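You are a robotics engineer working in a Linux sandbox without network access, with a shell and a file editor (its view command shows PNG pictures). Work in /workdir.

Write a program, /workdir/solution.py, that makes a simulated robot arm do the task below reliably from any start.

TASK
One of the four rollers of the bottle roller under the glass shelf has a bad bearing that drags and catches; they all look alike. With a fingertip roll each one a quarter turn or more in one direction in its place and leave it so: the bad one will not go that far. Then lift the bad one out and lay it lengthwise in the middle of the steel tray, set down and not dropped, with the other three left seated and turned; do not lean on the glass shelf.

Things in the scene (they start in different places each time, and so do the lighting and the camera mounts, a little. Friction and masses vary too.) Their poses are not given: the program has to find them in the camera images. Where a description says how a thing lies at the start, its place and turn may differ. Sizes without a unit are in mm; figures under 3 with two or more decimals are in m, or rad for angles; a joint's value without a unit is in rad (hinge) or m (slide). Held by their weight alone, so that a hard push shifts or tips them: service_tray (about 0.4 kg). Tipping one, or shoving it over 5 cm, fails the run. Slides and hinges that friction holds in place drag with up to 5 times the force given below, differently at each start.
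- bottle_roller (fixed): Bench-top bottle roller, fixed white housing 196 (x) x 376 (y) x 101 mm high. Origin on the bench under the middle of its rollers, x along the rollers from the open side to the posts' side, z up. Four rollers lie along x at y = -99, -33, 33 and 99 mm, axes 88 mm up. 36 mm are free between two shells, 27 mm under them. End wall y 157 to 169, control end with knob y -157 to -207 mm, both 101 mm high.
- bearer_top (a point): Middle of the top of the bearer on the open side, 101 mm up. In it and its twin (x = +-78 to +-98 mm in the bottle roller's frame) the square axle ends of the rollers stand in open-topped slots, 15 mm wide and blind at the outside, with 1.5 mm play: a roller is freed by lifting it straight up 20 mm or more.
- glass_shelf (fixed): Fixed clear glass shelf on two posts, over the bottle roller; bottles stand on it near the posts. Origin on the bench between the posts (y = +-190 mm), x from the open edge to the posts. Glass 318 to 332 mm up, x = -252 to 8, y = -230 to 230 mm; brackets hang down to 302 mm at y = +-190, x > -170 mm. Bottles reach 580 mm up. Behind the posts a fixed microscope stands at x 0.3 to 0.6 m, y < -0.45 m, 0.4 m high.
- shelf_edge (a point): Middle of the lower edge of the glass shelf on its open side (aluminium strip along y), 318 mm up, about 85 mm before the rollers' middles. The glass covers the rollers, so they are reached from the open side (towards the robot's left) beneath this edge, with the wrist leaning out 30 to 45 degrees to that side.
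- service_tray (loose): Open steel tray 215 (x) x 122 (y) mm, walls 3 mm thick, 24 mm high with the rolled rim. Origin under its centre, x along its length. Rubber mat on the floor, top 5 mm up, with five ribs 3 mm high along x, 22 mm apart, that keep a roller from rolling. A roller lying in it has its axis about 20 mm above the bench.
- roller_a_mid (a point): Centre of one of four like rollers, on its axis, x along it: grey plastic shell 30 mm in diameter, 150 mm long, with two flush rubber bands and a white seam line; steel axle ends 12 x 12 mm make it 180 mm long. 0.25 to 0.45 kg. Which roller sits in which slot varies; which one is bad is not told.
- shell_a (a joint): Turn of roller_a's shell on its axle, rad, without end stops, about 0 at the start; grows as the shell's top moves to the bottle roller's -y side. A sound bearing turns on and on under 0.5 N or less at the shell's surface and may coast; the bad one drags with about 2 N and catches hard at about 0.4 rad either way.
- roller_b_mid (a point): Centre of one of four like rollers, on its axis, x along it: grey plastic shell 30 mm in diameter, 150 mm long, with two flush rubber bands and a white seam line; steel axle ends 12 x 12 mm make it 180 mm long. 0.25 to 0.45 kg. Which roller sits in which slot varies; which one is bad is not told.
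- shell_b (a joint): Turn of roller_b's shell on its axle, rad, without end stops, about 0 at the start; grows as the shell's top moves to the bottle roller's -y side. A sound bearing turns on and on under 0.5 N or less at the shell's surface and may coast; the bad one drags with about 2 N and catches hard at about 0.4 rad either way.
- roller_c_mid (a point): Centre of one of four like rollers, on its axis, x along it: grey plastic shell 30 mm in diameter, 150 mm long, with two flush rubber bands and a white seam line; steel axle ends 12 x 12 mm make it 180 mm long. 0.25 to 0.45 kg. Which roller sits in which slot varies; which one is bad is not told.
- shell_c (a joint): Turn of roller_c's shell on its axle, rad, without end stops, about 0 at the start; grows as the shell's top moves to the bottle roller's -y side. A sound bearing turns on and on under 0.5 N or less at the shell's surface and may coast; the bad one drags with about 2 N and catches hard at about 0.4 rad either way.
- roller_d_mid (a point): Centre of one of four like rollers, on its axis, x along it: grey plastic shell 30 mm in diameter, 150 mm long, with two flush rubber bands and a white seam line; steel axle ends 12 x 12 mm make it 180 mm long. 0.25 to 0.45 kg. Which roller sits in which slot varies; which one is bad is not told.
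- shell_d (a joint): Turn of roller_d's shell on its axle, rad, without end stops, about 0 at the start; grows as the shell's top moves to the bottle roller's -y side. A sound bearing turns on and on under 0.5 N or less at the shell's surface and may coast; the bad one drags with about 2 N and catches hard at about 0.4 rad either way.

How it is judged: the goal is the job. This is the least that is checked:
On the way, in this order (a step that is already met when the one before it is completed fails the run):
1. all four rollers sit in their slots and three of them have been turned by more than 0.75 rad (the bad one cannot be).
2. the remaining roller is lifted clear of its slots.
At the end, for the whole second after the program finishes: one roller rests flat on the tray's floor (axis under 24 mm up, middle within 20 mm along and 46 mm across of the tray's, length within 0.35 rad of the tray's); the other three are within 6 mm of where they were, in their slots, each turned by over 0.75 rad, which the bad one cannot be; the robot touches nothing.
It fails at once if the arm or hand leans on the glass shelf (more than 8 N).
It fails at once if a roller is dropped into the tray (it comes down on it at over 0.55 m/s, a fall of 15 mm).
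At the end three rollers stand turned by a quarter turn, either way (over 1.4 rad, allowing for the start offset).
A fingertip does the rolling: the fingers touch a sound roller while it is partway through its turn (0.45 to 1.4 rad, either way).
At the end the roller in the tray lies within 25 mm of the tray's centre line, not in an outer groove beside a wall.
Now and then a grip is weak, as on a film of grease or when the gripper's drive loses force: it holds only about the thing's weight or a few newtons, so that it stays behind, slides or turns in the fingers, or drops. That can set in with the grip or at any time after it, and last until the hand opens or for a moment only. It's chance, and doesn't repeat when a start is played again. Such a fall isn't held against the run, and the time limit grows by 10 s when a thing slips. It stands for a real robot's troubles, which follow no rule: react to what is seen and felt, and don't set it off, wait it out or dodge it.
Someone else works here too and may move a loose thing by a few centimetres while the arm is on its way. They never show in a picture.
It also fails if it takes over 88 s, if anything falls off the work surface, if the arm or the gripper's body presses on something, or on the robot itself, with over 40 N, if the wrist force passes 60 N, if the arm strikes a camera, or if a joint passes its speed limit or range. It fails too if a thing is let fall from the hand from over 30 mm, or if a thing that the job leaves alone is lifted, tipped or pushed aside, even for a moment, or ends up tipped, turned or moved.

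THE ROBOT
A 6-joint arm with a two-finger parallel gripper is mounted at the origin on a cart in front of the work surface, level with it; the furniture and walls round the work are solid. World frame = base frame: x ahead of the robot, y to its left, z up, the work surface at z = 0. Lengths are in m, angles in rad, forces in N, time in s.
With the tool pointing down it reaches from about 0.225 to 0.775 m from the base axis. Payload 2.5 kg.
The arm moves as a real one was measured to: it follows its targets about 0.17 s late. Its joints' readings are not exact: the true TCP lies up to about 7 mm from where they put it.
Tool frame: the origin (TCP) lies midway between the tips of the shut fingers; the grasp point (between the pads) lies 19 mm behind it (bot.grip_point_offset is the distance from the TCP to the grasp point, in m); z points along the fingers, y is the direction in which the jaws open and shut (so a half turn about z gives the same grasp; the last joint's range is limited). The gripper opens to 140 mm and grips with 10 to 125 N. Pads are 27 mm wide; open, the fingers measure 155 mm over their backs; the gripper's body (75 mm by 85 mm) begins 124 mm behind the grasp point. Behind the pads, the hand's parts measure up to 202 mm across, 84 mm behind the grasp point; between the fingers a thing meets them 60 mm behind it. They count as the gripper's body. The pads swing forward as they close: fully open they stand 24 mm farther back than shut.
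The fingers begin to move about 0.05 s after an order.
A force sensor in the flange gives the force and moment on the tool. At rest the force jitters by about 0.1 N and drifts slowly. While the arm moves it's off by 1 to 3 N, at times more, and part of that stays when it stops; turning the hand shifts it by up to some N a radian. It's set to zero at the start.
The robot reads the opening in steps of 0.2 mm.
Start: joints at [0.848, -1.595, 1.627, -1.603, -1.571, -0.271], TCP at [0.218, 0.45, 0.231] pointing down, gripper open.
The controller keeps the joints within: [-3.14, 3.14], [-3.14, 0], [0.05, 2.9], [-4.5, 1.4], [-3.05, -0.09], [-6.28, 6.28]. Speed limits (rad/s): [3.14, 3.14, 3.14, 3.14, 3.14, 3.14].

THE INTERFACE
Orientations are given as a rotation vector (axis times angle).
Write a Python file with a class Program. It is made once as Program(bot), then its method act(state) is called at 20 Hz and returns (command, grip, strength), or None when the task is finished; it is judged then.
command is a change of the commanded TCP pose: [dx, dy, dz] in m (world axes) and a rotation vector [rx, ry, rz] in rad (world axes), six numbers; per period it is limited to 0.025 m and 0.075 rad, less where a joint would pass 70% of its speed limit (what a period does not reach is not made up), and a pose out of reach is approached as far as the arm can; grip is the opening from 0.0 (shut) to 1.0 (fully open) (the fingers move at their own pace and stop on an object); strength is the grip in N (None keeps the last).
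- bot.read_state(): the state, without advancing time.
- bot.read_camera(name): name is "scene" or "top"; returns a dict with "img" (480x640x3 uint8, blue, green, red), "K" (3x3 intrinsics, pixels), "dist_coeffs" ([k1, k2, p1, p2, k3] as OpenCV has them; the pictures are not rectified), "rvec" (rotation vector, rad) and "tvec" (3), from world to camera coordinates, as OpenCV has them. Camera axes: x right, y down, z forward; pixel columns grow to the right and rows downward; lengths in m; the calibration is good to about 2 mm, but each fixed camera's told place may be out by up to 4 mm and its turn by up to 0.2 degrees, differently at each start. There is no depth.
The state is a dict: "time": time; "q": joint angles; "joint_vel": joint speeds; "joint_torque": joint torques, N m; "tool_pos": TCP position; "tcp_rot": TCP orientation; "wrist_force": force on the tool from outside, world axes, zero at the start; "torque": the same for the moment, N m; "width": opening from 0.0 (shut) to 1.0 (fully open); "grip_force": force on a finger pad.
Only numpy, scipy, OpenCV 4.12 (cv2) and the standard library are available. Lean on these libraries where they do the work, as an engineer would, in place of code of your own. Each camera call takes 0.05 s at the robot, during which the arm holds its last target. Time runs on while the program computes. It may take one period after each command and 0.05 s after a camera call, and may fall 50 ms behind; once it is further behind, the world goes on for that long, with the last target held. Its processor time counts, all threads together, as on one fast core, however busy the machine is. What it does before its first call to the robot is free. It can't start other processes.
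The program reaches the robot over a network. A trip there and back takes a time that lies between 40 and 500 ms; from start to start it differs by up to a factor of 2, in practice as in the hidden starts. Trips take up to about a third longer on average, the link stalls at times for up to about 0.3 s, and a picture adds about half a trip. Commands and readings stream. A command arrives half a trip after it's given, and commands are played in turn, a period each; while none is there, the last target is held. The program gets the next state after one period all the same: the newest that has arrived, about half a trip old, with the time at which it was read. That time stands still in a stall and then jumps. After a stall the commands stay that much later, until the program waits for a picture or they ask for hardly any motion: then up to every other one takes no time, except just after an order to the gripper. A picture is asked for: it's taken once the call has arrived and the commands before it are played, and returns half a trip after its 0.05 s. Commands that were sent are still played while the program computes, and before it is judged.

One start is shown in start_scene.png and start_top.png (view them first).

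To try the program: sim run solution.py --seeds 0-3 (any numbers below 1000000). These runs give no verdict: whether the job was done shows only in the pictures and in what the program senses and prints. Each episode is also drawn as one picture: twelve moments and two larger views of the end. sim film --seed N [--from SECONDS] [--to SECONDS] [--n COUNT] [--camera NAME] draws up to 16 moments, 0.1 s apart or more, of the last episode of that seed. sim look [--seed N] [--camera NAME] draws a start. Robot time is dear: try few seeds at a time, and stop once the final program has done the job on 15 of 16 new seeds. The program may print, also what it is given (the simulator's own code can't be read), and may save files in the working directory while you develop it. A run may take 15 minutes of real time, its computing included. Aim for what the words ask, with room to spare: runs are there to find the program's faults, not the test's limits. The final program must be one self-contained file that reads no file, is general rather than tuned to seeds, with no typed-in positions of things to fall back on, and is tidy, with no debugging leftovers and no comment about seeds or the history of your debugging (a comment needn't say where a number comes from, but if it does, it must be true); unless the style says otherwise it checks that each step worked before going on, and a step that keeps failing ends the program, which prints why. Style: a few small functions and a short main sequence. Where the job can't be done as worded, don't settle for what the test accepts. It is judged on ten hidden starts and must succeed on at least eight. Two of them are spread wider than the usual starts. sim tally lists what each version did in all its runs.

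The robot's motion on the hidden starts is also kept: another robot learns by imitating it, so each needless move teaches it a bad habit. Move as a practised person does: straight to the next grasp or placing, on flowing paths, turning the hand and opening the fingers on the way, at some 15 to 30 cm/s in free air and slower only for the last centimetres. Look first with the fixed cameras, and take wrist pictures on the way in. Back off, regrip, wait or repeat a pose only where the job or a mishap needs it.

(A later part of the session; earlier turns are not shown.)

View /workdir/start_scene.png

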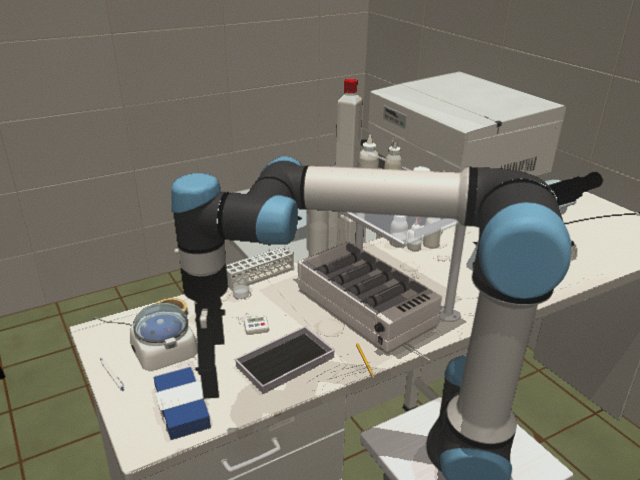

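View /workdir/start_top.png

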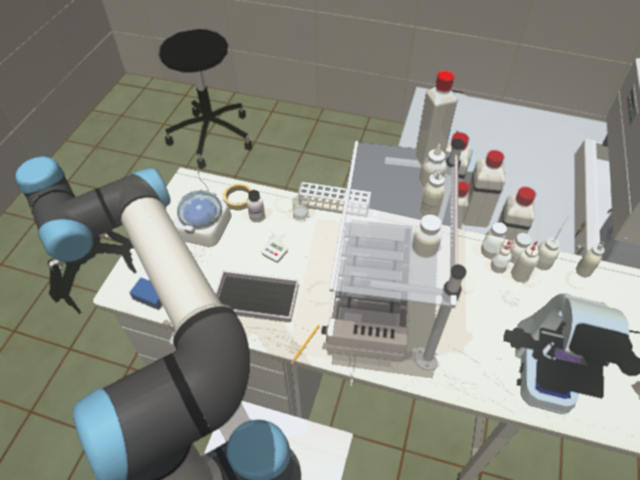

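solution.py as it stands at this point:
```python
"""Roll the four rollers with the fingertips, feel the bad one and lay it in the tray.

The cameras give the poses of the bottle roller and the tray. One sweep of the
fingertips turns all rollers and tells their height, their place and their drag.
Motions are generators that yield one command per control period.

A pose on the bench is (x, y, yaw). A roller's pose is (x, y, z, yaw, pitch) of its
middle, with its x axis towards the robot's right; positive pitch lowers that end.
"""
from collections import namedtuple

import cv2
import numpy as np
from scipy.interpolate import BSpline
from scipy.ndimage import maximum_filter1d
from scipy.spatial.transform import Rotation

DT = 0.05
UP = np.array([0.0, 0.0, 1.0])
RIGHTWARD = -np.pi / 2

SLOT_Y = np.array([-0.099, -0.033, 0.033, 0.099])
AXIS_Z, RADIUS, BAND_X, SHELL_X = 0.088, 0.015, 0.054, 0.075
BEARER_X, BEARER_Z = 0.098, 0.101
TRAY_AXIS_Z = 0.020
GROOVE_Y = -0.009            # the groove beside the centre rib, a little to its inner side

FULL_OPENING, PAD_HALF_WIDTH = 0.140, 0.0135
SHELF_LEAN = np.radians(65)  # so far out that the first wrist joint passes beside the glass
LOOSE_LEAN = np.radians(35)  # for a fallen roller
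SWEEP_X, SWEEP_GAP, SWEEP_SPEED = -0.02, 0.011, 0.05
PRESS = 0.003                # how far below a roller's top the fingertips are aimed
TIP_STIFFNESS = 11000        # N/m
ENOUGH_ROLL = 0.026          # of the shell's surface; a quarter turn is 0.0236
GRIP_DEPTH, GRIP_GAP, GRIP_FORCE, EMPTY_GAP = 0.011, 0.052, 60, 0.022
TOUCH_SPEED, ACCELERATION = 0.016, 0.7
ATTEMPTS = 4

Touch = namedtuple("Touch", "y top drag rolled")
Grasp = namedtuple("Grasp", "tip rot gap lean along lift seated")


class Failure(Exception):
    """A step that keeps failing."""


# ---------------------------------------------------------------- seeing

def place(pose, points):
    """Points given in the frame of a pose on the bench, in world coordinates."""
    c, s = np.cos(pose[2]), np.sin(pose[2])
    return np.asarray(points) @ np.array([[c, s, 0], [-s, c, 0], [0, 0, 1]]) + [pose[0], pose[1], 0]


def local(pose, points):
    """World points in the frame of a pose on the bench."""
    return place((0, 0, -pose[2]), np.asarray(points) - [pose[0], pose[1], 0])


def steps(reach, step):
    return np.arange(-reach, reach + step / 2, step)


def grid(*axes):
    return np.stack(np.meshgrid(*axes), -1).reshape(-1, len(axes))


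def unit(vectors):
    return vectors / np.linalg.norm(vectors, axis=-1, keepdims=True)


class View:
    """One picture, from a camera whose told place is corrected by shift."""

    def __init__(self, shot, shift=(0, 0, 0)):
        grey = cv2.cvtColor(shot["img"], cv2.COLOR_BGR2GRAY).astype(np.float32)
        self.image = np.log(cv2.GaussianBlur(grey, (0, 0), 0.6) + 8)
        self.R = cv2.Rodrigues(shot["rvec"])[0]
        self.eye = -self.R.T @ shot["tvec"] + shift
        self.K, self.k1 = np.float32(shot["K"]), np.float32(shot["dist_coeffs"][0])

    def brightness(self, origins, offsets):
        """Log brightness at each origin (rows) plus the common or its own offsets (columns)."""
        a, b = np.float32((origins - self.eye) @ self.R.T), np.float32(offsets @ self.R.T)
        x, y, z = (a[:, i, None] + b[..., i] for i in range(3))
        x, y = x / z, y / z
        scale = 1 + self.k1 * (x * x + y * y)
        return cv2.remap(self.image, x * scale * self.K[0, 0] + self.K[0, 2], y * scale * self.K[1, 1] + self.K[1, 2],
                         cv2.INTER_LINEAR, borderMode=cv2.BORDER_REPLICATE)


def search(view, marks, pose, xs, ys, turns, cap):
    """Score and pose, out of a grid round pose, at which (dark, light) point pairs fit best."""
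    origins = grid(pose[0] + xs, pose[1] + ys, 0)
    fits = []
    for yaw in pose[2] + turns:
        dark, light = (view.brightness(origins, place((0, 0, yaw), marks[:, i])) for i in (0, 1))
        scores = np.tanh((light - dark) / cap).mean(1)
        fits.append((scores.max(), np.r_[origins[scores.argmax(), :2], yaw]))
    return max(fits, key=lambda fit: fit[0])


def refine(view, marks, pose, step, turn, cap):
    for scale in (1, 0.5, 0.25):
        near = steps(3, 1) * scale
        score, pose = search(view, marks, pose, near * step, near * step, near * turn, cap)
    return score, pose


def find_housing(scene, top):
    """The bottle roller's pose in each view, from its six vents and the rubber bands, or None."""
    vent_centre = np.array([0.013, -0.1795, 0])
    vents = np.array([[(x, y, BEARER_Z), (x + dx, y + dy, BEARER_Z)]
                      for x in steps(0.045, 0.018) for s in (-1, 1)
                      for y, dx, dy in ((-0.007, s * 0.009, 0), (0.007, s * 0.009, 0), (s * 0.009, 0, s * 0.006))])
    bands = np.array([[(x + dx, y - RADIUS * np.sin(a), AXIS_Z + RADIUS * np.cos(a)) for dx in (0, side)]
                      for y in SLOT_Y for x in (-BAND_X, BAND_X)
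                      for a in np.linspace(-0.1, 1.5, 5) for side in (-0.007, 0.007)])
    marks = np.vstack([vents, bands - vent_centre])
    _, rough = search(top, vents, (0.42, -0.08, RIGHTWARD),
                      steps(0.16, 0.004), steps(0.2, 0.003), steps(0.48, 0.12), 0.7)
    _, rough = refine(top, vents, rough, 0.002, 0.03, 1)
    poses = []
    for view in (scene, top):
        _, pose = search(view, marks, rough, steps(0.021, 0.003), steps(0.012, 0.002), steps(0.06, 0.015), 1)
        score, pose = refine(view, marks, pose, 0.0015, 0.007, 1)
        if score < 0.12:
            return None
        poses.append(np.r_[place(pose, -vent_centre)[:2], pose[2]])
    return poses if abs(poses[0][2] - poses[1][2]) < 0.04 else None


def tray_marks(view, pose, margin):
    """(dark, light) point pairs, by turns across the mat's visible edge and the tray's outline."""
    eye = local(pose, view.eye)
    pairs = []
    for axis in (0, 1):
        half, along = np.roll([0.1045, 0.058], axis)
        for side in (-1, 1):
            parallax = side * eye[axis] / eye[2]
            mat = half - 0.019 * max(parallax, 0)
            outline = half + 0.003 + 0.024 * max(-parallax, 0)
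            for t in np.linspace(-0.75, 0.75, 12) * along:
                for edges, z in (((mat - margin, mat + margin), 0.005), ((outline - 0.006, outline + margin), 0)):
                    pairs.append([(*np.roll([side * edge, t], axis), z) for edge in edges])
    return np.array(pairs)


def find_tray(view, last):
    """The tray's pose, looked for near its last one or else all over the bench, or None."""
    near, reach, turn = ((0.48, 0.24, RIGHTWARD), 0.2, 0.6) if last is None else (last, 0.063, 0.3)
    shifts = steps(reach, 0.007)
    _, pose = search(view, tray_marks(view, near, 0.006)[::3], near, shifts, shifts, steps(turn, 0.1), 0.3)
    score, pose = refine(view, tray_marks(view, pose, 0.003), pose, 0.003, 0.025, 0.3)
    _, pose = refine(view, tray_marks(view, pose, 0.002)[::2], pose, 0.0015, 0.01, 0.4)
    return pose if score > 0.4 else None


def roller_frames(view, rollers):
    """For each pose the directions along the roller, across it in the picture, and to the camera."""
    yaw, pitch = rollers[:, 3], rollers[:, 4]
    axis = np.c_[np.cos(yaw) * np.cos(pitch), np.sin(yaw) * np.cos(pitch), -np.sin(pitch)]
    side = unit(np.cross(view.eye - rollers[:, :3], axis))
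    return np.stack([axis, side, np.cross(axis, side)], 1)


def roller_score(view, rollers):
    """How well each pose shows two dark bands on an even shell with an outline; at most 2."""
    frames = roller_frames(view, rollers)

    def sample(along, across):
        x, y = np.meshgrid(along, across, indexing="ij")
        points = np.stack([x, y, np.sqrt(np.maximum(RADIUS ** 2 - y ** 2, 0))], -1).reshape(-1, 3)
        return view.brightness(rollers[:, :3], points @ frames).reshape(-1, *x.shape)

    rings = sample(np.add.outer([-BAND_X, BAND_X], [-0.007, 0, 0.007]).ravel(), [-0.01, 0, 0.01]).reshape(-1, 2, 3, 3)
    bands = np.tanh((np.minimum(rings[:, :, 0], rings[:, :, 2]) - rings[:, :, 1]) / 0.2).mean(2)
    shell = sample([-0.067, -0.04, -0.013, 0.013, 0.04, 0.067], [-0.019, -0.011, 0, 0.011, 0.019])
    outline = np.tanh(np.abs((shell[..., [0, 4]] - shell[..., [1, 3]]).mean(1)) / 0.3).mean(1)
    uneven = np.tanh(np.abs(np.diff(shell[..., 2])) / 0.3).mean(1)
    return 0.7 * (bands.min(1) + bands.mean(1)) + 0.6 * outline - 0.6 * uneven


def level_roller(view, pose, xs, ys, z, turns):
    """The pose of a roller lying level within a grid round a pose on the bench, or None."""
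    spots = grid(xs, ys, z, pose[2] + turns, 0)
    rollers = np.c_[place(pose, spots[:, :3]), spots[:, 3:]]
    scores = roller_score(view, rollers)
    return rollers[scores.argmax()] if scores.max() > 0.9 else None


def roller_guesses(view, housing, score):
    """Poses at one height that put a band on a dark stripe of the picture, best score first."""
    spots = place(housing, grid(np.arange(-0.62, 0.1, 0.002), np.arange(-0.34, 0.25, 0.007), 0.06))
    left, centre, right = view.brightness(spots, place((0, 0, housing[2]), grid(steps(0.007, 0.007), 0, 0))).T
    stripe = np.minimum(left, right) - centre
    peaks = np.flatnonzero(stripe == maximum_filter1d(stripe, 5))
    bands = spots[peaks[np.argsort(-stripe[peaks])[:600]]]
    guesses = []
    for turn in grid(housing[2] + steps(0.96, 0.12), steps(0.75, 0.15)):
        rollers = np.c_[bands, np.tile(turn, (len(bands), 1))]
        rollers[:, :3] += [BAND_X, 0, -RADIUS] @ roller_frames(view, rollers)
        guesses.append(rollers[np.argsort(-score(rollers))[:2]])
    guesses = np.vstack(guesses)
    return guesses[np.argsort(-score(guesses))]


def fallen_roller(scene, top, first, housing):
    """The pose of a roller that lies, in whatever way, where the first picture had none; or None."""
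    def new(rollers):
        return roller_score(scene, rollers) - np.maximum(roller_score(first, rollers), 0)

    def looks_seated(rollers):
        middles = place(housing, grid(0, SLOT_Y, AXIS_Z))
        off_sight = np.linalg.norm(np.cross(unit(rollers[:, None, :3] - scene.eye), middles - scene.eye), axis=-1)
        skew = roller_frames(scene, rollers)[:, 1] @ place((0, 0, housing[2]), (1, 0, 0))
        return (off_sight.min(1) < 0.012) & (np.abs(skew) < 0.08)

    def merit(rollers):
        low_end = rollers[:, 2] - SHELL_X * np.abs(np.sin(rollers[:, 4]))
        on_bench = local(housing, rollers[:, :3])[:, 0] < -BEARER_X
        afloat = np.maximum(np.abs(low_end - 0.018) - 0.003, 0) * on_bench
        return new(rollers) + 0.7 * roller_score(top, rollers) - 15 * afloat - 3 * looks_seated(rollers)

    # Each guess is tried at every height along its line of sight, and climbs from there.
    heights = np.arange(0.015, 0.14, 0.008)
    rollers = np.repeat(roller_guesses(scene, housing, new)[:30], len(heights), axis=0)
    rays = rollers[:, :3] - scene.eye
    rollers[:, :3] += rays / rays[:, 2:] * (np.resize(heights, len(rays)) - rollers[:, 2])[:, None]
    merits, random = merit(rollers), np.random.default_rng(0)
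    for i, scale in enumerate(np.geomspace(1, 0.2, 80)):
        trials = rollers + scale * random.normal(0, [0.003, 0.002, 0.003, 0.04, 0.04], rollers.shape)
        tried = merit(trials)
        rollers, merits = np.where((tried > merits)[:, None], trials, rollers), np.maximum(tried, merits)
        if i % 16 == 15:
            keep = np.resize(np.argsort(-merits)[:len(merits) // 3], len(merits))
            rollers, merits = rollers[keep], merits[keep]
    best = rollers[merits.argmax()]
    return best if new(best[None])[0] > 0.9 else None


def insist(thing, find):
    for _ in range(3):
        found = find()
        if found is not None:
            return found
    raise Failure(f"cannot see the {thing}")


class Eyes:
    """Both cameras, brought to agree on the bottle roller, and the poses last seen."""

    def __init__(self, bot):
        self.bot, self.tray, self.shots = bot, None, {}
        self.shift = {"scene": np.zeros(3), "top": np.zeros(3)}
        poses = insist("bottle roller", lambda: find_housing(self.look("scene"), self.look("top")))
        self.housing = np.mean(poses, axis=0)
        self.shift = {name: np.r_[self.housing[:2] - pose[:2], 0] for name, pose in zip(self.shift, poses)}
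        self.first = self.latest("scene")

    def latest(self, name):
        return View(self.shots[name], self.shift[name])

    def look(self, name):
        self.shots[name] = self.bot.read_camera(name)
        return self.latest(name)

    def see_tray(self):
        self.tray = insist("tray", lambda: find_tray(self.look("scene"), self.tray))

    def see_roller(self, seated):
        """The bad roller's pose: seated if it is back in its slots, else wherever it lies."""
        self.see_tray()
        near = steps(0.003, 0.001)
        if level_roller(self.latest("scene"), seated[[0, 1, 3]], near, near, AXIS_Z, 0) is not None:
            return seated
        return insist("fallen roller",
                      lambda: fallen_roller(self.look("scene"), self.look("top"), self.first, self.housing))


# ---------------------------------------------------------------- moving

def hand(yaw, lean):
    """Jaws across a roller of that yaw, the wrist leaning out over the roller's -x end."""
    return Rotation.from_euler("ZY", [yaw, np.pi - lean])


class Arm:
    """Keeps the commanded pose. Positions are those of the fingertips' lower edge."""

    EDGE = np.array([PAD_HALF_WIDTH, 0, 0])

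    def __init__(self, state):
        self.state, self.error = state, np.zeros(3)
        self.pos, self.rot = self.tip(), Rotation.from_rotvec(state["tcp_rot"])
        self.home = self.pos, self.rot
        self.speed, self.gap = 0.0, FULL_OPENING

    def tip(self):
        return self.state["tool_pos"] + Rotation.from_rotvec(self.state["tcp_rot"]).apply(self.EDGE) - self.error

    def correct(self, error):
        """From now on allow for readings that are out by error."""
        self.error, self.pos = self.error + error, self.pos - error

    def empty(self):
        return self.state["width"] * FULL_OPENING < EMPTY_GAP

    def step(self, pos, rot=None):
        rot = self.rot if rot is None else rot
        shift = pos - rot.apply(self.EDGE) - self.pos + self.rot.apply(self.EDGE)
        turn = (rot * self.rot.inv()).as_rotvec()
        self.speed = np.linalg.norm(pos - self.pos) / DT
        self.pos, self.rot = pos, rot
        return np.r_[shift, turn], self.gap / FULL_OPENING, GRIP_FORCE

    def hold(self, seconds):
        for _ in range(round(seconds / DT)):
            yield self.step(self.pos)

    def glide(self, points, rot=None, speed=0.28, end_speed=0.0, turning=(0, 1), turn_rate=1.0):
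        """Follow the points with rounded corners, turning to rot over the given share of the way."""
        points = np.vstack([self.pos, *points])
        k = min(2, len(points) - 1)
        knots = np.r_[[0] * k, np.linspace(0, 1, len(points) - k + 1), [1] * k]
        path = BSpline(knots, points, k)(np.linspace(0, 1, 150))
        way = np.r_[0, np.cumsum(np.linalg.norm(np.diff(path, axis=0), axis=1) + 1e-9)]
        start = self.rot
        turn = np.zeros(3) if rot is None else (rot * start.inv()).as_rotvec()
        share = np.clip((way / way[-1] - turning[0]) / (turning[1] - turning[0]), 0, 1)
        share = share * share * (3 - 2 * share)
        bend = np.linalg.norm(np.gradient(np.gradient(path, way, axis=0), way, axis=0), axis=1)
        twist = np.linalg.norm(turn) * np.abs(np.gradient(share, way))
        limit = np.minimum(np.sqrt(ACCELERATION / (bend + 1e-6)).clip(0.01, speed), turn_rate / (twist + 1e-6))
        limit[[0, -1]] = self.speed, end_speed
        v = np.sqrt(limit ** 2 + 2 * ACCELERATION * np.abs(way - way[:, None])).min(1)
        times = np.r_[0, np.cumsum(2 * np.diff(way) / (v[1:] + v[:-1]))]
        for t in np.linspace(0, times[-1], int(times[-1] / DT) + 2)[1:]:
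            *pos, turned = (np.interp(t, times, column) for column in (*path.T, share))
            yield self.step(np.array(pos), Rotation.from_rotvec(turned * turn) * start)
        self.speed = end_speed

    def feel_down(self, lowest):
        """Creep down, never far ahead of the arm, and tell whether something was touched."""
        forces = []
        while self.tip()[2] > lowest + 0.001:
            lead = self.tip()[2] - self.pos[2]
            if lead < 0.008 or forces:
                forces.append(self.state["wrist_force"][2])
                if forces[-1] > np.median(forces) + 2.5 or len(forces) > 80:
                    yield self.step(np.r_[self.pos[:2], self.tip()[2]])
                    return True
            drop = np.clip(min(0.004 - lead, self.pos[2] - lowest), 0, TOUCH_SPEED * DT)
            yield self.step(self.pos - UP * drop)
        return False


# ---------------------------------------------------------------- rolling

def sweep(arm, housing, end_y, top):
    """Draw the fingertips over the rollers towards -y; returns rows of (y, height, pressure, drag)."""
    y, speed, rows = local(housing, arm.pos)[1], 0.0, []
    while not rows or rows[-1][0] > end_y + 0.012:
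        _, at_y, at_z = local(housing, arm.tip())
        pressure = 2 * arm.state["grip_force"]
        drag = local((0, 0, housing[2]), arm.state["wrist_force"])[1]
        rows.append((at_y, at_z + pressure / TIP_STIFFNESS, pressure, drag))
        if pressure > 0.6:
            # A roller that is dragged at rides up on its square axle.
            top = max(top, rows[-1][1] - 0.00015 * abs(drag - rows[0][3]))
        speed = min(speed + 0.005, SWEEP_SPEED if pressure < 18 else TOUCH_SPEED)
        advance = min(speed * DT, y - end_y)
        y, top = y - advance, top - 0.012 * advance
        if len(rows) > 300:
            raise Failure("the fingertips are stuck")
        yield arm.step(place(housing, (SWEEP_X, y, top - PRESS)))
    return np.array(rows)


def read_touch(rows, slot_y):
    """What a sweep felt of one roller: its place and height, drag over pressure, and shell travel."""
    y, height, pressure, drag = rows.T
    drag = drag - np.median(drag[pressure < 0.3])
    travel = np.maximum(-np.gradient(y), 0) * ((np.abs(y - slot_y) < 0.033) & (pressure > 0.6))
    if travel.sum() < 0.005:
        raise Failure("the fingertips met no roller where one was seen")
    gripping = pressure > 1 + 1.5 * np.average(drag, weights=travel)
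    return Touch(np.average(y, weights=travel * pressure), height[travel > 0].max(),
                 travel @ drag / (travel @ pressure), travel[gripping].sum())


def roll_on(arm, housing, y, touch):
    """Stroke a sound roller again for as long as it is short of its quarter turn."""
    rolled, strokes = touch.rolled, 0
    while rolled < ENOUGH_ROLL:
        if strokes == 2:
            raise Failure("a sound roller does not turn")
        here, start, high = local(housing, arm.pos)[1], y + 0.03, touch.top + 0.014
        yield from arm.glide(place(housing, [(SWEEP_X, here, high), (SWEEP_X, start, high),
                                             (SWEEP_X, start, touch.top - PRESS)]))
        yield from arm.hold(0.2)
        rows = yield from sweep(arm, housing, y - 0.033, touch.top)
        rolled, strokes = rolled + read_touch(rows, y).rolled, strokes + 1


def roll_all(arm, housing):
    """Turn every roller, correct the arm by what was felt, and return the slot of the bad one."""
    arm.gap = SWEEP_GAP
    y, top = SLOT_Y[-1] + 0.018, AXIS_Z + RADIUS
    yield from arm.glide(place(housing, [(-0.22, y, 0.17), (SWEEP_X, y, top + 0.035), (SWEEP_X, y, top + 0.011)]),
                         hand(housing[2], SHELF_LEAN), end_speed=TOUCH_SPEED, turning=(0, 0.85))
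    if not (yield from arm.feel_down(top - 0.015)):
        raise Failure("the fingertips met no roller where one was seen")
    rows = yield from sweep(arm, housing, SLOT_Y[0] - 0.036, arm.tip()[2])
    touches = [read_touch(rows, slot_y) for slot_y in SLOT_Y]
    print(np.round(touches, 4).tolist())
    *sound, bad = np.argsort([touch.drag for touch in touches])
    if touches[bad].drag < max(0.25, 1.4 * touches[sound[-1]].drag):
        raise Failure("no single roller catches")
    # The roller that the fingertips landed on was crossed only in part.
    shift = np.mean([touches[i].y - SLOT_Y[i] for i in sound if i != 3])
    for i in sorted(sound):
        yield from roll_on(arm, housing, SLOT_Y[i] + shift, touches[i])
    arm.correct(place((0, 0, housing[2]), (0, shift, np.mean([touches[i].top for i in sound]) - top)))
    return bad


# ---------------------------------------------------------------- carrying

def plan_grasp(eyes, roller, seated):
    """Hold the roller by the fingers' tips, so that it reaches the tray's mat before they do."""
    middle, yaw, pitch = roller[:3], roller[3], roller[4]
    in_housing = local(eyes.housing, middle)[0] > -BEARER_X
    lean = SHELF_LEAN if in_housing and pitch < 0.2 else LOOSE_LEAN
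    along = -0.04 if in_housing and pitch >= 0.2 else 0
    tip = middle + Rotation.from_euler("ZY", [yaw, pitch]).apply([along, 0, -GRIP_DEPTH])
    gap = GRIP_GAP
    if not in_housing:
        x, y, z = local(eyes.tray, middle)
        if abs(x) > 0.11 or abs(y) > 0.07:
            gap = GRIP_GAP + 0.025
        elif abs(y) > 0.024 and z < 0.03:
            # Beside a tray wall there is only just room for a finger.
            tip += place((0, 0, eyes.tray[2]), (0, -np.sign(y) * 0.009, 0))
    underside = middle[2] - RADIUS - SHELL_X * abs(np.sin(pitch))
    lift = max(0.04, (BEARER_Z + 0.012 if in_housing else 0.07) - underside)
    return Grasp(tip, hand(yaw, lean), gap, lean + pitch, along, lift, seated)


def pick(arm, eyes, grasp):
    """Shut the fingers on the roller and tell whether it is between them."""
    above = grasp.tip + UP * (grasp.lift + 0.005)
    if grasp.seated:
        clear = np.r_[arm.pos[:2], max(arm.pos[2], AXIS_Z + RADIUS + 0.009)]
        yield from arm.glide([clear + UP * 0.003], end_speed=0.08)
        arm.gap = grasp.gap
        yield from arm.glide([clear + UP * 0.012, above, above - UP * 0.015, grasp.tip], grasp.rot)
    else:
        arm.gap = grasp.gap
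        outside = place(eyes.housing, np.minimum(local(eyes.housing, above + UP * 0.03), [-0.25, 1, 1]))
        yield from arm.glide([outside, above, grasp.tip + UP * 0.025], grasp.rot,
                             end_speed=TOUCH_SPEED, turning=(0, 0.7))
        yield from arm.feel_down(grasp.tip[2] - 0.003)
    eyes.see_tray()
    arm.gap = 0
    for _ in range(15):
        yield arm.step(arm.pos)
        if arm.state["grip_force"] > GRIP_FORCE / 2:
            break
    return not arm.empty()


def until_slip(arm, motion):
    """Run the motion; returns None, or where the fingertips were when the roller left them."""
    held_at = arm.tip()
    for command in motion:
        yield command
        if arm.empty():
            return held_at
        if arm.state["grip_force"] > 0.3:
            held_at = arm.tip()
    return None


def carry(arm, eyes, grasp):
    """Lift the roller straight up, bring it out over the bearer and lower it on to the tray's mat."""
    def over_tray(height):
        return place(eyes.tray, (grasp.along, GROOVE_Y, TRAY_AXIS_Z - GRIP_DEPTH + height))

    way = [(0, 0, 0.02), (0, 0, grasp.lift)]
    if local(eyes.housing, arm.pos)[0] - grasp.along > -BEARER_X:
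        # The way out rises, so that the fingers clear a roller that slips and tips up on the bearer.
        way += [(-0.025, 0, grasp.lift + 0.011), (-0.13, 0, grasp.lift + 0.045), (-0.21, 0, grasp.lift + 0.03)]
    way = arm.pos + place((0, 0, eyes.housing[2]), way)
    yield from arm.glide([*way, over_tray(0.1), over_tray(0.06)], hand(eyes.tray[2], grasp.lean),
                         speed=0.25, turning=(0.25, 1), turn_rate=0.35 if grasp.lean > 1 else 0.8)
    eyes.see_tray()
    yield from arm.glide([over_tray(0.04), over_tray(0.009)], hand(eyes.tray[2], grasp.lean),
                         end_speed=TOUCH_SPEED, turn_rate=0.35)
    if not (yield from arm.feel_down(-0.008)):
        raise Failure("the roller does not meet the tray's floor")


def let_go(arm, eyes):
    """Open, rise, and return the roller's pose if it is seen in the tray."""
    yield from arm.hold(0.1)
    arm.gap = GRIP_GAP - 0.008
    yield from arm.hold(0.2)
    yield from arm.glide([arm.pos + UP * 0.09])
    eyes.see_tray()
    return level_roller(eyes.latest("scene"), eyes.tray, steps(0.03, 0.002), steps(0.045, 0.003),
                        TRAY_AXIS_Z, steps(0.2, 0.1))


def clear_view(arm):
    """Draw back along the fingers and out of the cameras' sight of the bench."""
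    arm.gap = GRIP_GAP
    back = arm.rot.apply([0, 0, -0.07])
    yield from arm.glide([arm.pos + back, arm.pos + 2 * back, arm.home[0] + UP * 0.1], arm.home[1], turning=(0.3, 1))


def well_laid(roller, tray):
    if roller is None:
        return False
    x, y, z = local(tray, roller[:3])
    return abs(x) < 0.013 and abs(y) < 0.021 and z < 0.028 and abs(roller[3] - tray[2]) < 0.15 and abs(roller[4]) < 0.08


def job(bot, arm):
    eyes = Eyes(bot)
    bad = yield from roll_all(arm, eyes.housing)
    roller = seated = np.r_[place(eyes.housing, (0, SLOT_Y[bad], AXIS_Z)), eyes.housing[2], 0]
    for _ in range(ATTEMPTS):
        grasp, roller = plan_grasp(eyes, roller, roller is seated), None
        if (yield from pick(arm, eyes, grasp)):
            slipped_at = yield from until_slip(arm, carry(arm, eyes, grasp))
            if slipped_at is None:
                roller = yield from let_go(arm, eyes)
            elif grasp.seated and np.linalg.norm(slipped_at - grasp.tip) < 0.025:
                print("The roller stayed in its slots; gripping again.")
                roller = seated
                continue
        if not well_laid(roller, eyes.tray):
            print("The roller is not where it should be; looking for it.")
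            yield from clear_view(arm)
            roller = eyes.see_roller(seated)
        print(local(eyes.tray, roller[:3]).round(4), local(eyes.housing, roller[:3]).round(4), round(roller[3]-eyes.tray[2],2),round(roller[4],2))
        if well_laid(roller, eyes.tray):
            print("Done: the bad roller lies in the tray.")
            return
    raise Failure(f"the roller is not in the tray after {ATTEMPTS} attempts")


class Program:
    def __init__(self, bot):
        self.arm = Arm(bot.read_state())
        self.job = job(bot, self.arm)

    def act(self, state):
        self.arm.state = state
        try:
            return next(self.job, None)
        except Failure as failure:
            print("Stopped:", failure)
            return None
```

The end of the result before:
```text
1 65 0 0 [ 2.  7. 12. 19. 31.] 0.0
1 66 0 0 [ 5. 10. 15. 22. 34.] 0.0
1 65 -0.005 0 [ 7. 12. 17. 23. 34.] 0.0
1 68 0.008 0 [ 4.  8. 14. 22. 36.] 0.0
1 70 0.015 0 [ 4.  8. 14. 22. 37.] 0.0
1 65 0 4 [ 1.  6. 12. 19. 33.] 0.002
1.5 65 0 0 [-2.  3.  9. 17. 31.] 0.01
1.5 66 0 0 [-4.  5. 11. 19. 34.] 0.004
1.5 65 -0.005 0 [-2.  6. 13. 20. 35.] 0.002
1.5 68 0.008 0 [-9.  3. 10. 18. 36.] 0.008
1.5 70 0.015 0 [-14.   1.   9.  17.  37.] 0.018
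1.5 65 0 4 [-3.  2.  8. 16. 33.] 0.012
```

```bash
cd /workdir; python3 - <<'E'
import re
s=open('solution.py').read()
def rep(a,b):
    global s
    assert s.count(a)==1,a
    s=s.replace(a,b)
rep("np.radians(35)  # for a fallen roller","np.radians(31)  # for a fallen roller; so upright that this joint passes above the glass")
rep("turn_rate=0.35 if grasp.lean > 1 else 0.8","turn_rate=0.35")
rep("SLOT_Y[-1] + 0.018","SLOT_Y[-1] + 0.019")
rep("SWEEP_SPEED = -0.02,","SWEEP_SPEED = -0.025,")
rep("    print(np.round(touches, 4).tolist())\n","")
s=re.sub(r"        print\(local\(eyes.tray.*\n","",s)
rep('''    *sound, bad = np.argsort''','''    *sound, bad = np.argsort''')
rep('''    return bad
''','''    print(f"Roller {bad + 1} from the control end catches; drag over pressure of all four:",
          *(f"{touch.drag:.2f}" for touch in touches))
    return bad
''')
rep('''    held_at = arm.tip()
    for command in motion:
        yield command
        if arm.empty():
            return held_at
        if arm.state["grip_force"] > 0.3:
            held_at = arm.tip()
''','''    held_at, held_time = arm.tip(), arm.state["time"]
    for command in motion:
        yield command
        if arm.empty():
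            return held_at
        if arm.state["grip_force"] > 0.3:
            held_at, held_time = arm.tip(), arm.state["time"]
        elif arm.state["time"] > held_time + 0.5:
            return held_at
''')
rep('''            print("Done: the bad roller lies in the tray.")
''','''            x, y, _ = local(eyes.tray, roller[:3]) * 1000
            print(f"Done: it lies in the tray, {x:.0f} mm along and {y:.0f} mm across from the middle.")
''')
rep('''def well_laid(roller, tray):
''','''def well_laid(roller, tray):
    """Whether the roller lies flat and lengthwise in one of the tray's two middle grooves."""
''')
rep('''    return abs(x) < 0.013 and abs(y) < 0.021 and z < 0.028 and abs(roller[3] - tray[2]) < 0.15 and abs(roller[4]) < 0.08''','''    return np.all(np.abs([x, y, z, roller[3] - tray[2], roller[4]]) < [0.013, 0.021, 0.028, 0.15, 0.05])''')
rep('''        """Creep down, never far ahead of the arm, and tell whether something was touched."""''','''        """Creep down, never far ahead of the arm, and tell whether something stopped it."""''')
rep('''    along = -0.04 if''','''    # One that has tipped into the housing is taken nearer its raised end.
    along = -0.04 if''')
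open('solution.py','w').write(s)
E
awk 'length>120' solution.py; sed -n '270,600p' solution.py; rm -f pics/film*; sim run solution.py --seeds 100-107 | grep -v printed
```

```text

    def see_roller(self, seated):
        """The bad roller's pose: seated if it is back in its slots, else wherever it lies."""
        self.see_tray()
        near = steps(0.003, 0.001)
        if level_roller(self.latest("scene"), seated[[0, 1, 3]], near, near, AXIS_Z, 0) is not None:
            return seated
        return insist("fallen roller",
                      lambda: fallen_roller(self.look("scene"), self.look("top"), self.first, self.housing))


# ---------------------------------------------------------------- moving

def hand(yaw, lean):
    """Jaws across a roller of that yaw, the wrist leaning out over the roller's -x end."""
    return Rotation.from_euler("ZY", [yaw, np.pi - lean])


class Arm:
    """Keeps the commanded pose. Positions are those of the fingertips' lower edge."""

    EDGE = np.array([PAD_HALF_WIDTH, 0, 0])

    def __init__(self, state):
        self.state, self.error = state, np.zeros(3)
        self.pos, self.rot = self.tip(), Rotation.from_rotvec(state["tcp_rot"])
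        self.home = self.pos, self.rot
        self.speed, self.gap = 0.0, FULL_OPENING

    def tip(self):
        return self.state["tool_pos"] + Rotation.from_rotvec(self.state["tcp_rot"]).apply(self.EDGE) - self.error

    def correct(self, error):
        """From now on allow for readings that are out by error."""
        self.error, self.pos = self.error + error, self.pos - error

    def empty(self):
        return self.state["width"] * FULL_OPENING < EMPTY_GAP

    def step(self, pos, rot=None):
        rot = self.rot if rot is None else rot
        shift = pos - rot.apply(self.EDGE) - self.pos + self.rot.apply(self.EDGE)
        turn = (rot * self.rot.inv()).as_rotvec()
        self.speed = np.linalg.norm(pos - self.pos) / DT
        self.pos, self.rot = pos, rot
        return np.r_[shift, turn], self.gap / FULL_OPENING, GRIP_FORCE

    def hold(self, seconds):
        for _ in range(round(seconds / DT)):
            yield self.step(self.pos)

    def glide(self, points, rot=None, speed=0.28, end_speed=0.0, turning=(0, 1), turn_rate=1.0):
        """Follow the points with rounded corners, turning to rot over the given share of the way."""
        points = np.vstack([self.pos, *points])
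        k = min(2, len(points) - 1)
        knots = np.r_[[0] * k, np.linspace(0, 1, len(points) - k + 1), [1] * k]
        path = BSpline(knots, points, k)(np.linspace(0, 1, 150))
        way = np.r_[0, np.cumsum(np.linalg.norm(np.diff(path, axis=0), axis=1) + 1e-9)]
        start = self.rot
        turn = np.zeros(3) if rot is None else (rot * start.inv()).as_rotvec()
        share = np.clip((way / way[-1] - turning[0]) / (turning[1] - turning[0]), 0, 1)
        share = share * share * (3 - 2 * share)
        bend = np.linalg.norm(np.gradient(np.gradient(path, way, axis=0), way, axis=0), axis=1)
        twist = np.linalg.norm(turn) * np.abs(np.gradient(share, way))
        limit = np.minimum(np.sqrt(ACCELERATION / (bend + 1e-6)).clip(0.01, speed), turn_rate / (twist + 1e-6))
        limit[[0, -1]] = self.speed, end_speed
        v = np.sqrt(limit ** 2 + 2 * ACCELERATION * np.abs(way - way[:, None])).min(1)
        times = np.r_[0, np.cumsum(2 * np.diff(way) / (v[1:] + v[:-1]))]
        for t in np.linspace(0, times[-1], int(times[-1] / DT) + 2)[1:]:
            *pos, turned = (np.interp(t, times, column) for column in (*path.T, share))
            yield self.step(np.array(pos), Rotation.from_rotvec(turned * turn) * start)
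        self.speed = end_speed

    def feel_down(self, lowest):
        """Creep down, never far ahead of the arm, and tell whether something stopped it."""
        forces = []
        while self.tip()[2] > lowest + 0.001:
            lead = self.tip()[2] - self.pos[2]
            if lead < 0.008 or forces:
                forces.append(self.state["wrist_force"][2])
                if forces[-1] > np.median(forces) + 2.5 or len(forces) > 80:
                    yield self.step(np.r_[self.pos[:2], self.tip()[2]])
                    return True
            drop = np.clip(min(0.004 - lead, self.pos[2] - lowest), 0, TOUCH_SPEED * DT)
            yield self.step(self.pos - UP * drop)
        return False


# ---------------------------------------------------------------- rolling

def sweep(arm, housing, end_y, top):
    """Draw the fingertips over the rollers towards -y; returns rows of (y, height, pressure, drag)."""
    y, speed, rows = local(housing, arm.pos)[1], 0.0, []
    while not rows or rows[-1][0] > end_y + 0.012:
        _, at_y, at_z = local(housing, arm.tip())
        pressure = 2 * arm.state["grip_force"]
        drag = local((0, 0, housing[2]), arm.state["wrist_force"])[1]
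        rows.append((at_y, at_z + pressure / TIP_STIFFNESS, pressure, drag))
        if pressure > 0.6:
            # A roller that is dragged at rides up on its square axle.
            top = max(top, rows[-1][1] - 0.00015 * abs(drag - rows[0][3]))
        speed = min(speed + 0.005, SWEEP_SPEED if pressure < 18 else TOUCH_SPEED)
        advance = min(speed * DT, y - end_y)
        y, top = y - advance, top - 0.012 * advance
        if len(rows) > 300:
            raise Failure("the fingertips are stuck")
        yield arm.step(place(housing, (SWEEP_X, y, top - PRESS)))
    return np.array(rows)


def read_touch(rows, slot_y):
    """What a sweep felt of one roller: its place and height, drag over pressure, and shell travel."""
    y, height, pressure, drag = rows.T
    drag = drag - np.median(drag[pressure < 0.3])
    travel = np.maximum(-np.gradient(y), 0) * ((np.abs(y - slot_y) < 0.033) & (pressure > 0.6))
    if travel.sum() < 0.005:
        raise Failure("the fingertips met no roller where one was seen")
    gripping = pressure > 1 + 1.5 * np.average(drag, weights=travel)
    return Touch(np.average(y, weights=travel * pressure), height[travel > 0].max(),
                 travel @ drag / (travel @ pressure), travel[gripping].sum())


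def roll_on(arm, housing, y, touch):
    """Stroke a sound roller again for as long as it is short of its quarter turn."""
    rolled, strokes = touch.rolled, 0
    while rolled < ENOUGH_ROLL:
        if strokes == 2:
            raise Failure("a sound roller does not turn")
        here, start, high = local(housing, arm.pos)[1], y + 0.03, touch.top + 0.014
        yield from arm.glide(place(housing, [(SWEEP_X, here, high), (SWEEP_X, start, high),
                                             (SWEEP_X, start, touch.top - PRESS)]))
        yield from arm.hold(0.2)
        rows = yield from sweep(arm, housing, y - 0.033, touch.top)
        rolled, strokes = rolled + read_touch(rows, y).rolled, strokes + 1


def roll_all(arm, housing):
    """Turn every roller, correct the arm by what was felt, and return the slot of the bad one."""
    arm.gap = SWEEP_GAP
    y, top = SLOT_Y[-1] + 0.019, AXIS_Z + RADIUS
    yield from arm.glide(place(housing, [(-0.22, y, 0.17), (SWEEP_X, y, top + 0.035), (SWEEP_X, y, top + 0.011)]),
                         hand(housing[2], SHELF_LEAN), end_speed=TOUCH_SPEED, turning=(0, 0.85))
    if not (yield from arm.feel_down(top - 0.015)):
        raise Failure("the fingertips met no roller where one was seen")
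    rows = yield from sweep(arm, housing, SLOT_Y[0] - 0.036, arm.tip()[2])
    touches = [read_touch(rows, slot_y) for slot_y in SLOT_Y]
    *sound, bad = np.argsort([touch.drag for touch in touches])
    if touches[bad].drag < max(0.25, 1.4 * touches[sound[-1]].drag):
        raise Failure("no single roller catches")
    # The roller that the fingertips landed on was crossed only in part.
    shift = np.mean([touches[i].y - SLOT_Y[i] for i in sound if i != 3])
    for i in sorted(sound):
        yield from roll_on(arm, housing, SLOT_Y[i] + shift, touches[i])
    arm.correct(place((0, 0, housing[2]), (0, shift, np.mean([touches[i].top for i in sound]) - top)))
    print(f"Roller {bad + 1} from the control end catches; drag over pressure of all four:",
          *(f"{touch.drag:.2f}" for touch in touches))
    return bad


# ---------------------------------------------------------------- carrying

def plan_grasp(eyes, roller, seated):
    """Hold the roller by the fingers' tips, so that it reaches the tray's mat before they do."""
    middle, yaw, pitch = roller[:3], roller[3], roller[4]
    in_housing = local(eyes.housing, middle)[0] > -BEARER_X
    lean = SHELF_LEAN if in_housing and pitch < 0.2 else LOOSE_LEAN
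    # One that has tipped into the housing is taken nearer its raised end.
    along = -0.04 if in_housing and pitch >= 0.2 else 0
    tip = middle + Rotation.from_euler("ZY", [yaw, pitch]).apply([along, 0, -GRIP_DEPTH])
    gap = GRIP_GAP
    if not in_housing:
        x, y, z = local(eyes.tray, middle)
        if abs(x) > 0.11 or abs(y) > 0.07:
            gap = GRIP_GAP + 0.025
        elif abs(y) > 0.024 and z < 0.03:
            # Beside a tray wall there is only just room for a finger.
            tip += place((0, 0, eyes.tray[2]), (0, -np.sign(y) * 0.009, 0))
    underside = middle[2] - RADIUS - SHELL_X * abs(np.sin(pitch))
    lift = max(0.04, (BEARER_Z + 0.012 if in_housing else 0.07) - underside)
    return Grasp(tip, hand(yaw, lean), gap, lean + pitch, along, lift, seated)


def pick(arm, eyes, grasp):
    """Shut the fingers on the roller and tell whether it is between them."""
    above = grasp.tip + UP * (grasp.lift + 0.005)
    if grasp.seated:
        clear = np.r_[arm.pos[:2], max(arm.pos[2], AXIS_Z + RADIUS + 0.009)]
        yield from arm.glide([clear + UP * 0.003], end_speed=0.08)
        arm.gap = grasp.gap
        yield from arm.glide([clear + UP * 0.012, above, above - UP * 0.015, grasp.tip], grasp.rot)
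    else:
        arm.gap = grasp.gap
        outside = place(eyes.housing, np.minimum(local(eyes.housing, above + UP * 0.03), [-0.25, 1, 1]))
        yield from arm.glide([outside, above, grasp.tip + UP * 0.025], grasp.rot,
                             end_speed=TOUCH_SPEED, turning=(0, 0.7))
        yield from arm.feel_down(grasp.tip[2] - 0.003)
    eyes.see_tray()
    arm.gap = 0
    for _ in range(15):
        yield arm.step(arm.pos)
        if arm.state["grip_force"] > GRIP_FORCE / 2:
            break
    return not arm.empty()


def until_slip(arm, motion):
    """Run the motion; returns None, or where the fingertips were when the roller left them."""
    held_at, held_time = arm.tip(), arm.state["time"]
    for command in motion:
        yield command
        if arm.empty():
            return held_at
        if arm.state["grip_force"] > 0.3:
            held_at, held_time = arm.tip(), arm.state["time"]
        elif arm.state["time"] > held_time + 0.5:
            return held_at
    return None


def carry(arm, eyes, grasp):
    """Lift the roller straight up, bring it out over the bearer and lower it on to the tray's mat."""
    def over_tray(height):
        return place(eyes.tray, (grasp.along, GROOVE_Y, TRAY_AXIS_Z - GRIP_DEPTH + height))

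    way = [(0, 0, 0.02), (0, 0, grasp.lift)]
    if local(eyes.housing, arm.pos)[0] - grasp.along > -BEARER_X:
        # The way out rises, so that the fingers clear a roller that slips and tips up on the bearer.
        way += [(-0.025, 0, grasp.lift + 0.011), (-0.13, 0, grasp.lift + 0.045), (-0.21, 0, grasp.lift + 0.03)]
    way = arm.pos + place((0, 0, eyes.housing[2]), way)
    yield from arm.glide([*way, over_tray(0.1), over_tray(0.06)], hand(eyes.tray[2], grasp.lean),
                         speed=0.25, turning=(0.25, 1), turn_rate=0.35)
    eyes.see_tray()
    yield from arm.glide([over_tray(0.04), over_tray(0.009)], hand(eyes.tray[2], grasp.lean),
                         end_speed=TOUCH_SPEED, turn_rate=0.35)
    if not (yield from arm.feel_down(-0.008)):
        raise Failure("the roller does not meet the tray's floor")


def let_go(arm, eyes):
    """Open, rise, and return the roller's pose if it is seen in the tray."""
    yield from arm.hold(0.1)
    arm.gap = GRIP_GAP - 0.008
    yield from arm.hold(0.2)
    yield from arm.glide([arm.pos + UP * 0.09])
    eyes.see_tray()
    return level_roller(eyes.latest("scene"), eyes.tray, steps(0.03, 0.002), steps(0.045, 0.003),
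                        TRAY_AXIS_Z, steps(0.2, 0.1))


def clear_view(arm):
    """Draw back along the fingers and out of the cameras' sight of the bench."""
    arm.gap = GRIP_GAP
    back = arm.rot.apply([0, 0, -0.07])
    yield from arm.glide([arm.pos + back, arm.pos + 2 * back, arm.home[0] + UP * 0.1], arm.home[1], turning=(0.3, 1))


def well_laid(roller, tray):
    """Whether the roller lies flat and lengthwise in one of the tray's two middle grooves."""
    if roller is None:
        return False
    x, y, z = local(tray, roller[:3])
    return np.all(np.abs([x, y, z, roller[3] - tray[2], roller[4]]) < [0.013, 0.021, 0.028, 0.15, 0.05])


def job(bot, arm):
    eyes = Eyes(bot)
    bad = yield from roll_all(arm, eyes.housing)
    roller = seated = np.r_[place(eyes.housing, (0, SLOT_Y[bad], AXIS_Z)), eyes.housing[2], 0]
    for _ in range(ATTEMPTS):
        grasp, roller = plan_grasp(eyes, roller, roller is seated), None
        if (yield from pick(arm, eyes, grasp)):
            slipped_at = yield from until_slip(arm, carry(arm, eyes, grasp))
            if slipped_at is None:
                roller = yield from let_go(arm, eyes)
            elif grasp.seated and np.linalg.norm(slipped_at - grasp.tip) < 0.025:
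                print("The roller stayed in its slots; gripping again.")
                roller = seated
                continue
        if not well_laid(roller, eyes.tray):
            print("The roller is not where it should be; looking for it.")
            yield from clear_view(arm)
            roller = eyes.see_roller(seated)
        if well_laid(roller, eyes.tray):
            x, y, _ = local(eyes.tray, roller[:3]) * 1000
            print(f"Done: it lies in the tray, {x:.0f} mm along and {y:.0f} mm across from the middle.")
            return
    raise Failure(f"the roller is not in the tray after {ATTEMPTS} attempts")


class Program:
    def __init__(self, bot):
        self.arm = Arm(bot.read_state())
        self.job = job(bot, self.arm)

    def act(self, state):
        self.arm.state = state
        try:
            return next(self.job, None)
        except Failure as failure:
            print("Stopped:", failure)
            return None
seed 100: ran (17.67 s)
  peaks (forces smoothed over 0.04 s; joint_speed as a share of its limit): {'wrist_N': 29.64, 'joint_speed': 0.6}
    Roller 1 from the control end catches; drag over pressure of all four: 0.73 0.10 0.10 0.08
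    Done: it lies in the tray, 0 mm along and -12 mm across from the middle.
seed 101: ran (19.33 s)
  peaks (forces smoothed over 0.04 s; joint_speed as a share of its limit): {'wrist_N': 29.54, 'joint_speed': 0.35}
    Roller 4 from the control end catches; drag over pressure of all four: 0.11 0.09 0.08 0.85
    Done: it lies in the tray, 4 mm along and -12 mm across from the middle.
seed 102: ran (18.7 s, 0.05 s of it while the program computed)
  peaks (forces smoothed over 0.04 s; joint_speed as a share of its limit): {'wrist_N': 24.6, 'joint_speed': 0.34}; upsets: ['service_tray was moved 26 mm at 1.7 s']
    Roller 3 from the control end catches; drag over pressure of all four: 0.04 0.11 0.86 0.06
    Done: it lies in the tray, 2 mm along and -12 mm across from the middle.
seed 103: ran (18.8 s)
  peaks (forces smoothed over 0.04 s; joint_speed as a share of its limit): {'wrist_N': 27.85, 'joint_speed': 0.32}; upsets: ['service_tray was moved 18 mm at 1.5 s']
    Roller 3 from the control end catches; drag over pressure of all four: 0.05 0.05 0.85 0.09
    Done: it lies in the tray, 2 mm along and -9 mm across from the middle.
seed 104: ran (19.82 s)
  peaks (forces smoothed over 0.04 s; joint_speed as a share of its limit): {'wrist_N': 24.85, 'joint_speed': 0.32}
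    Roller 4 from the control end catches; drag over pressure of all four: 0.08 0.08 0.13 0.71
    Done: it lies in the tray, 4 mm along and -12 mm across from the middle.
seed 105: ran (18.96 s, 0.08 s of it while the program computed)
  peaks (forces smoothed over 0.04 s; joint_speed as a share of its limit): {'wrist_N': 33.61, 'joint_speed': 0.35}; upsets: ['service_tray was moved 29 mm at 2.2 s']
    Roller 2 from the control end catches; drag over pressure of all four: 0.09 0.85 0.06 0.17
    Done: it lies in the tray, 2 mm along and -9 mm across from the middle.
seed 106: ran (18.72 s)
  peaks (forces smoothed over 0.04 s; joint_speed as a share of its limit): {'wrist_N': 32.64, 'joint_speed': 0.4}
    Roller 2 from the control end catches; drag over pressure of all four: 0.12 0.84 0.04 0.07
    Done: it lies in the tray, 0 mm along and -12 mm across from the middle.
seed 107: ran (19.51 s, 0.05 s of it while the program computed)
  peaks (forces smoothed over 0.04 s; joint_speed as a share of its limit): {'wrist_N': 35.32, 'joint_speed': 0.41}
    Roller 4 from the control end catches; drag over pressure of all four: 0.06 0.06 0.10 0.74
    Done: it lies in the tray, 2 mm along and -12 mm across from the middle.
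seed 100 drawn, picture: /workdir/pics/film_51_100.png
seed 101 drawn, picture: /workdir/pics/film_51_101.png
seed 102 drawn, picture: /workdir/pics/film_51_102.png
seed 103 drawn, picture: /workdir/pics/film_51_103.png
seed 104 drawn, picture: /workdir/pics/film_51_104.png
seed 105 drawn, picture: /workdir/pics/film_51_105.png
seed 106 drawn, picture: /workdir/pics/film_51_106.png
seed 107 drawn, picture: /workdir/pics/film_51_107.png
8 run
```

```bash
cd /workdir; rm d/r*.pkl; cat solution.py wrap.py > x.py; sim run x.py --seeds 105,107 | grep -E "id|peaks"; cat > pk.py <<'E'
import pickle,glob,numpy as np,itertools
for f in sorted(glob.glob('d/r*.pkl')):
    log,sh=pickle.load(open(f,'rb'));print(f)
    for k,g in itertools.groupby(log,lambda l:l[0]):
        g=list(g);F=np.array([l[3]['wrist_force'] for l in g]);n=np.linalg.norm(F,axis=1)
        print('  %-22s %.2f-%.2f max %.1f at %.2f'%(k,g[0][3]['time'],g[-1][3]['time'],n.max(),g[n.argmax()][3]['time']),F[:,2].round(1).tolist() if 'feel' in k else '')
E
python3 pk.py
```

View /workdir/pics/film_51_107.png

```text
  peaks (forces smoothed over 0.04 s; joint_speed as a share of its limit): {'wrist_N': 34.45, 'joint_speed': 0.35}; upsets: ['service_tray was moved 29 mm at 2.1 s']
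    Done: it lies in the tray, 0 mm along and -12 mm across from the middle.
    id 29851
  peaks (forces smoothed over 0.04 s; joint_speed as a share of its limit): {'wrist_N': 36.46, 'joint_speed': 0.41}
    Done: it lies in the tray, 2 mm along and -15 mm across from the middle.
    id 29168
d/r29168.pkl
  roll_all/glide         0.00-3.08 max 3.7 at 2.25 
  roll_all/feel_down     3.30-4.55 max 5.7 at 4.55 [-0.2, 0.7, 1.1, 1.0, 0.7, 0.5, 0.7, 0.1, -0.0, 0.5, 0.8, 1.1, 1.2, 0.8, 0.7, 1.0, 1.0, 0.4, 0.5, 1.2, 0.6, 0.9, 1.1, 1.3, 2.8, 4.8]
  roll_all/sweep         4.59-10.19 max 28.3 at 5.30 
  pick/glide             10.25-12.09 max 3.5 at 11.79 
  pick                   12.15-12.53 max 2.7 at 12.15 
  until_slip             12.57-16.84 max 14.4 at 16.84 
  let_go/hold            16.90-17.14 max 39.1 at 17.00 
  let_go/glide           17.20-17.90 max 2.9 at 17.20 
                         17.94-17.94 max 2.8 at 17.94 
d/r29851.pkl
  roll_all/glide         0.00-3.36 max 6.8 at 3.16 
  roll_all/feel_down     3.42-4.71 max 6.6 at 3.72 [-5.2, -5.3, -5.4, -5.5, -5.9, -5.8, -5.7, -5.5, -5.5, -5.0, -5.3, -5.4, -5.4, -5.4, -5.5, -5.2, -5.4, -5.5, -5.3, -5.7, -4.6, -4.2, -3.9, -3.2, -3.4, -3.1, -2.3]
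  roll_all/sweep         4.76-10.43 max 30.2 at 5.52 
  pick/glide             10.43-11.87 max 7.7 at 11.52 
  pick                   11.91-12.52 max 7.0 at 12.37 
  until_slip             12.57-16.24 max 11.2 at 12.91 
  let_go/hold            16.29-16.54 max 20.9 at 16.38 
  let_go/glide           16.58-17.28 max 7.9 at 17.09 
                         17.33-17.33 max 6.8 at 17.33
```

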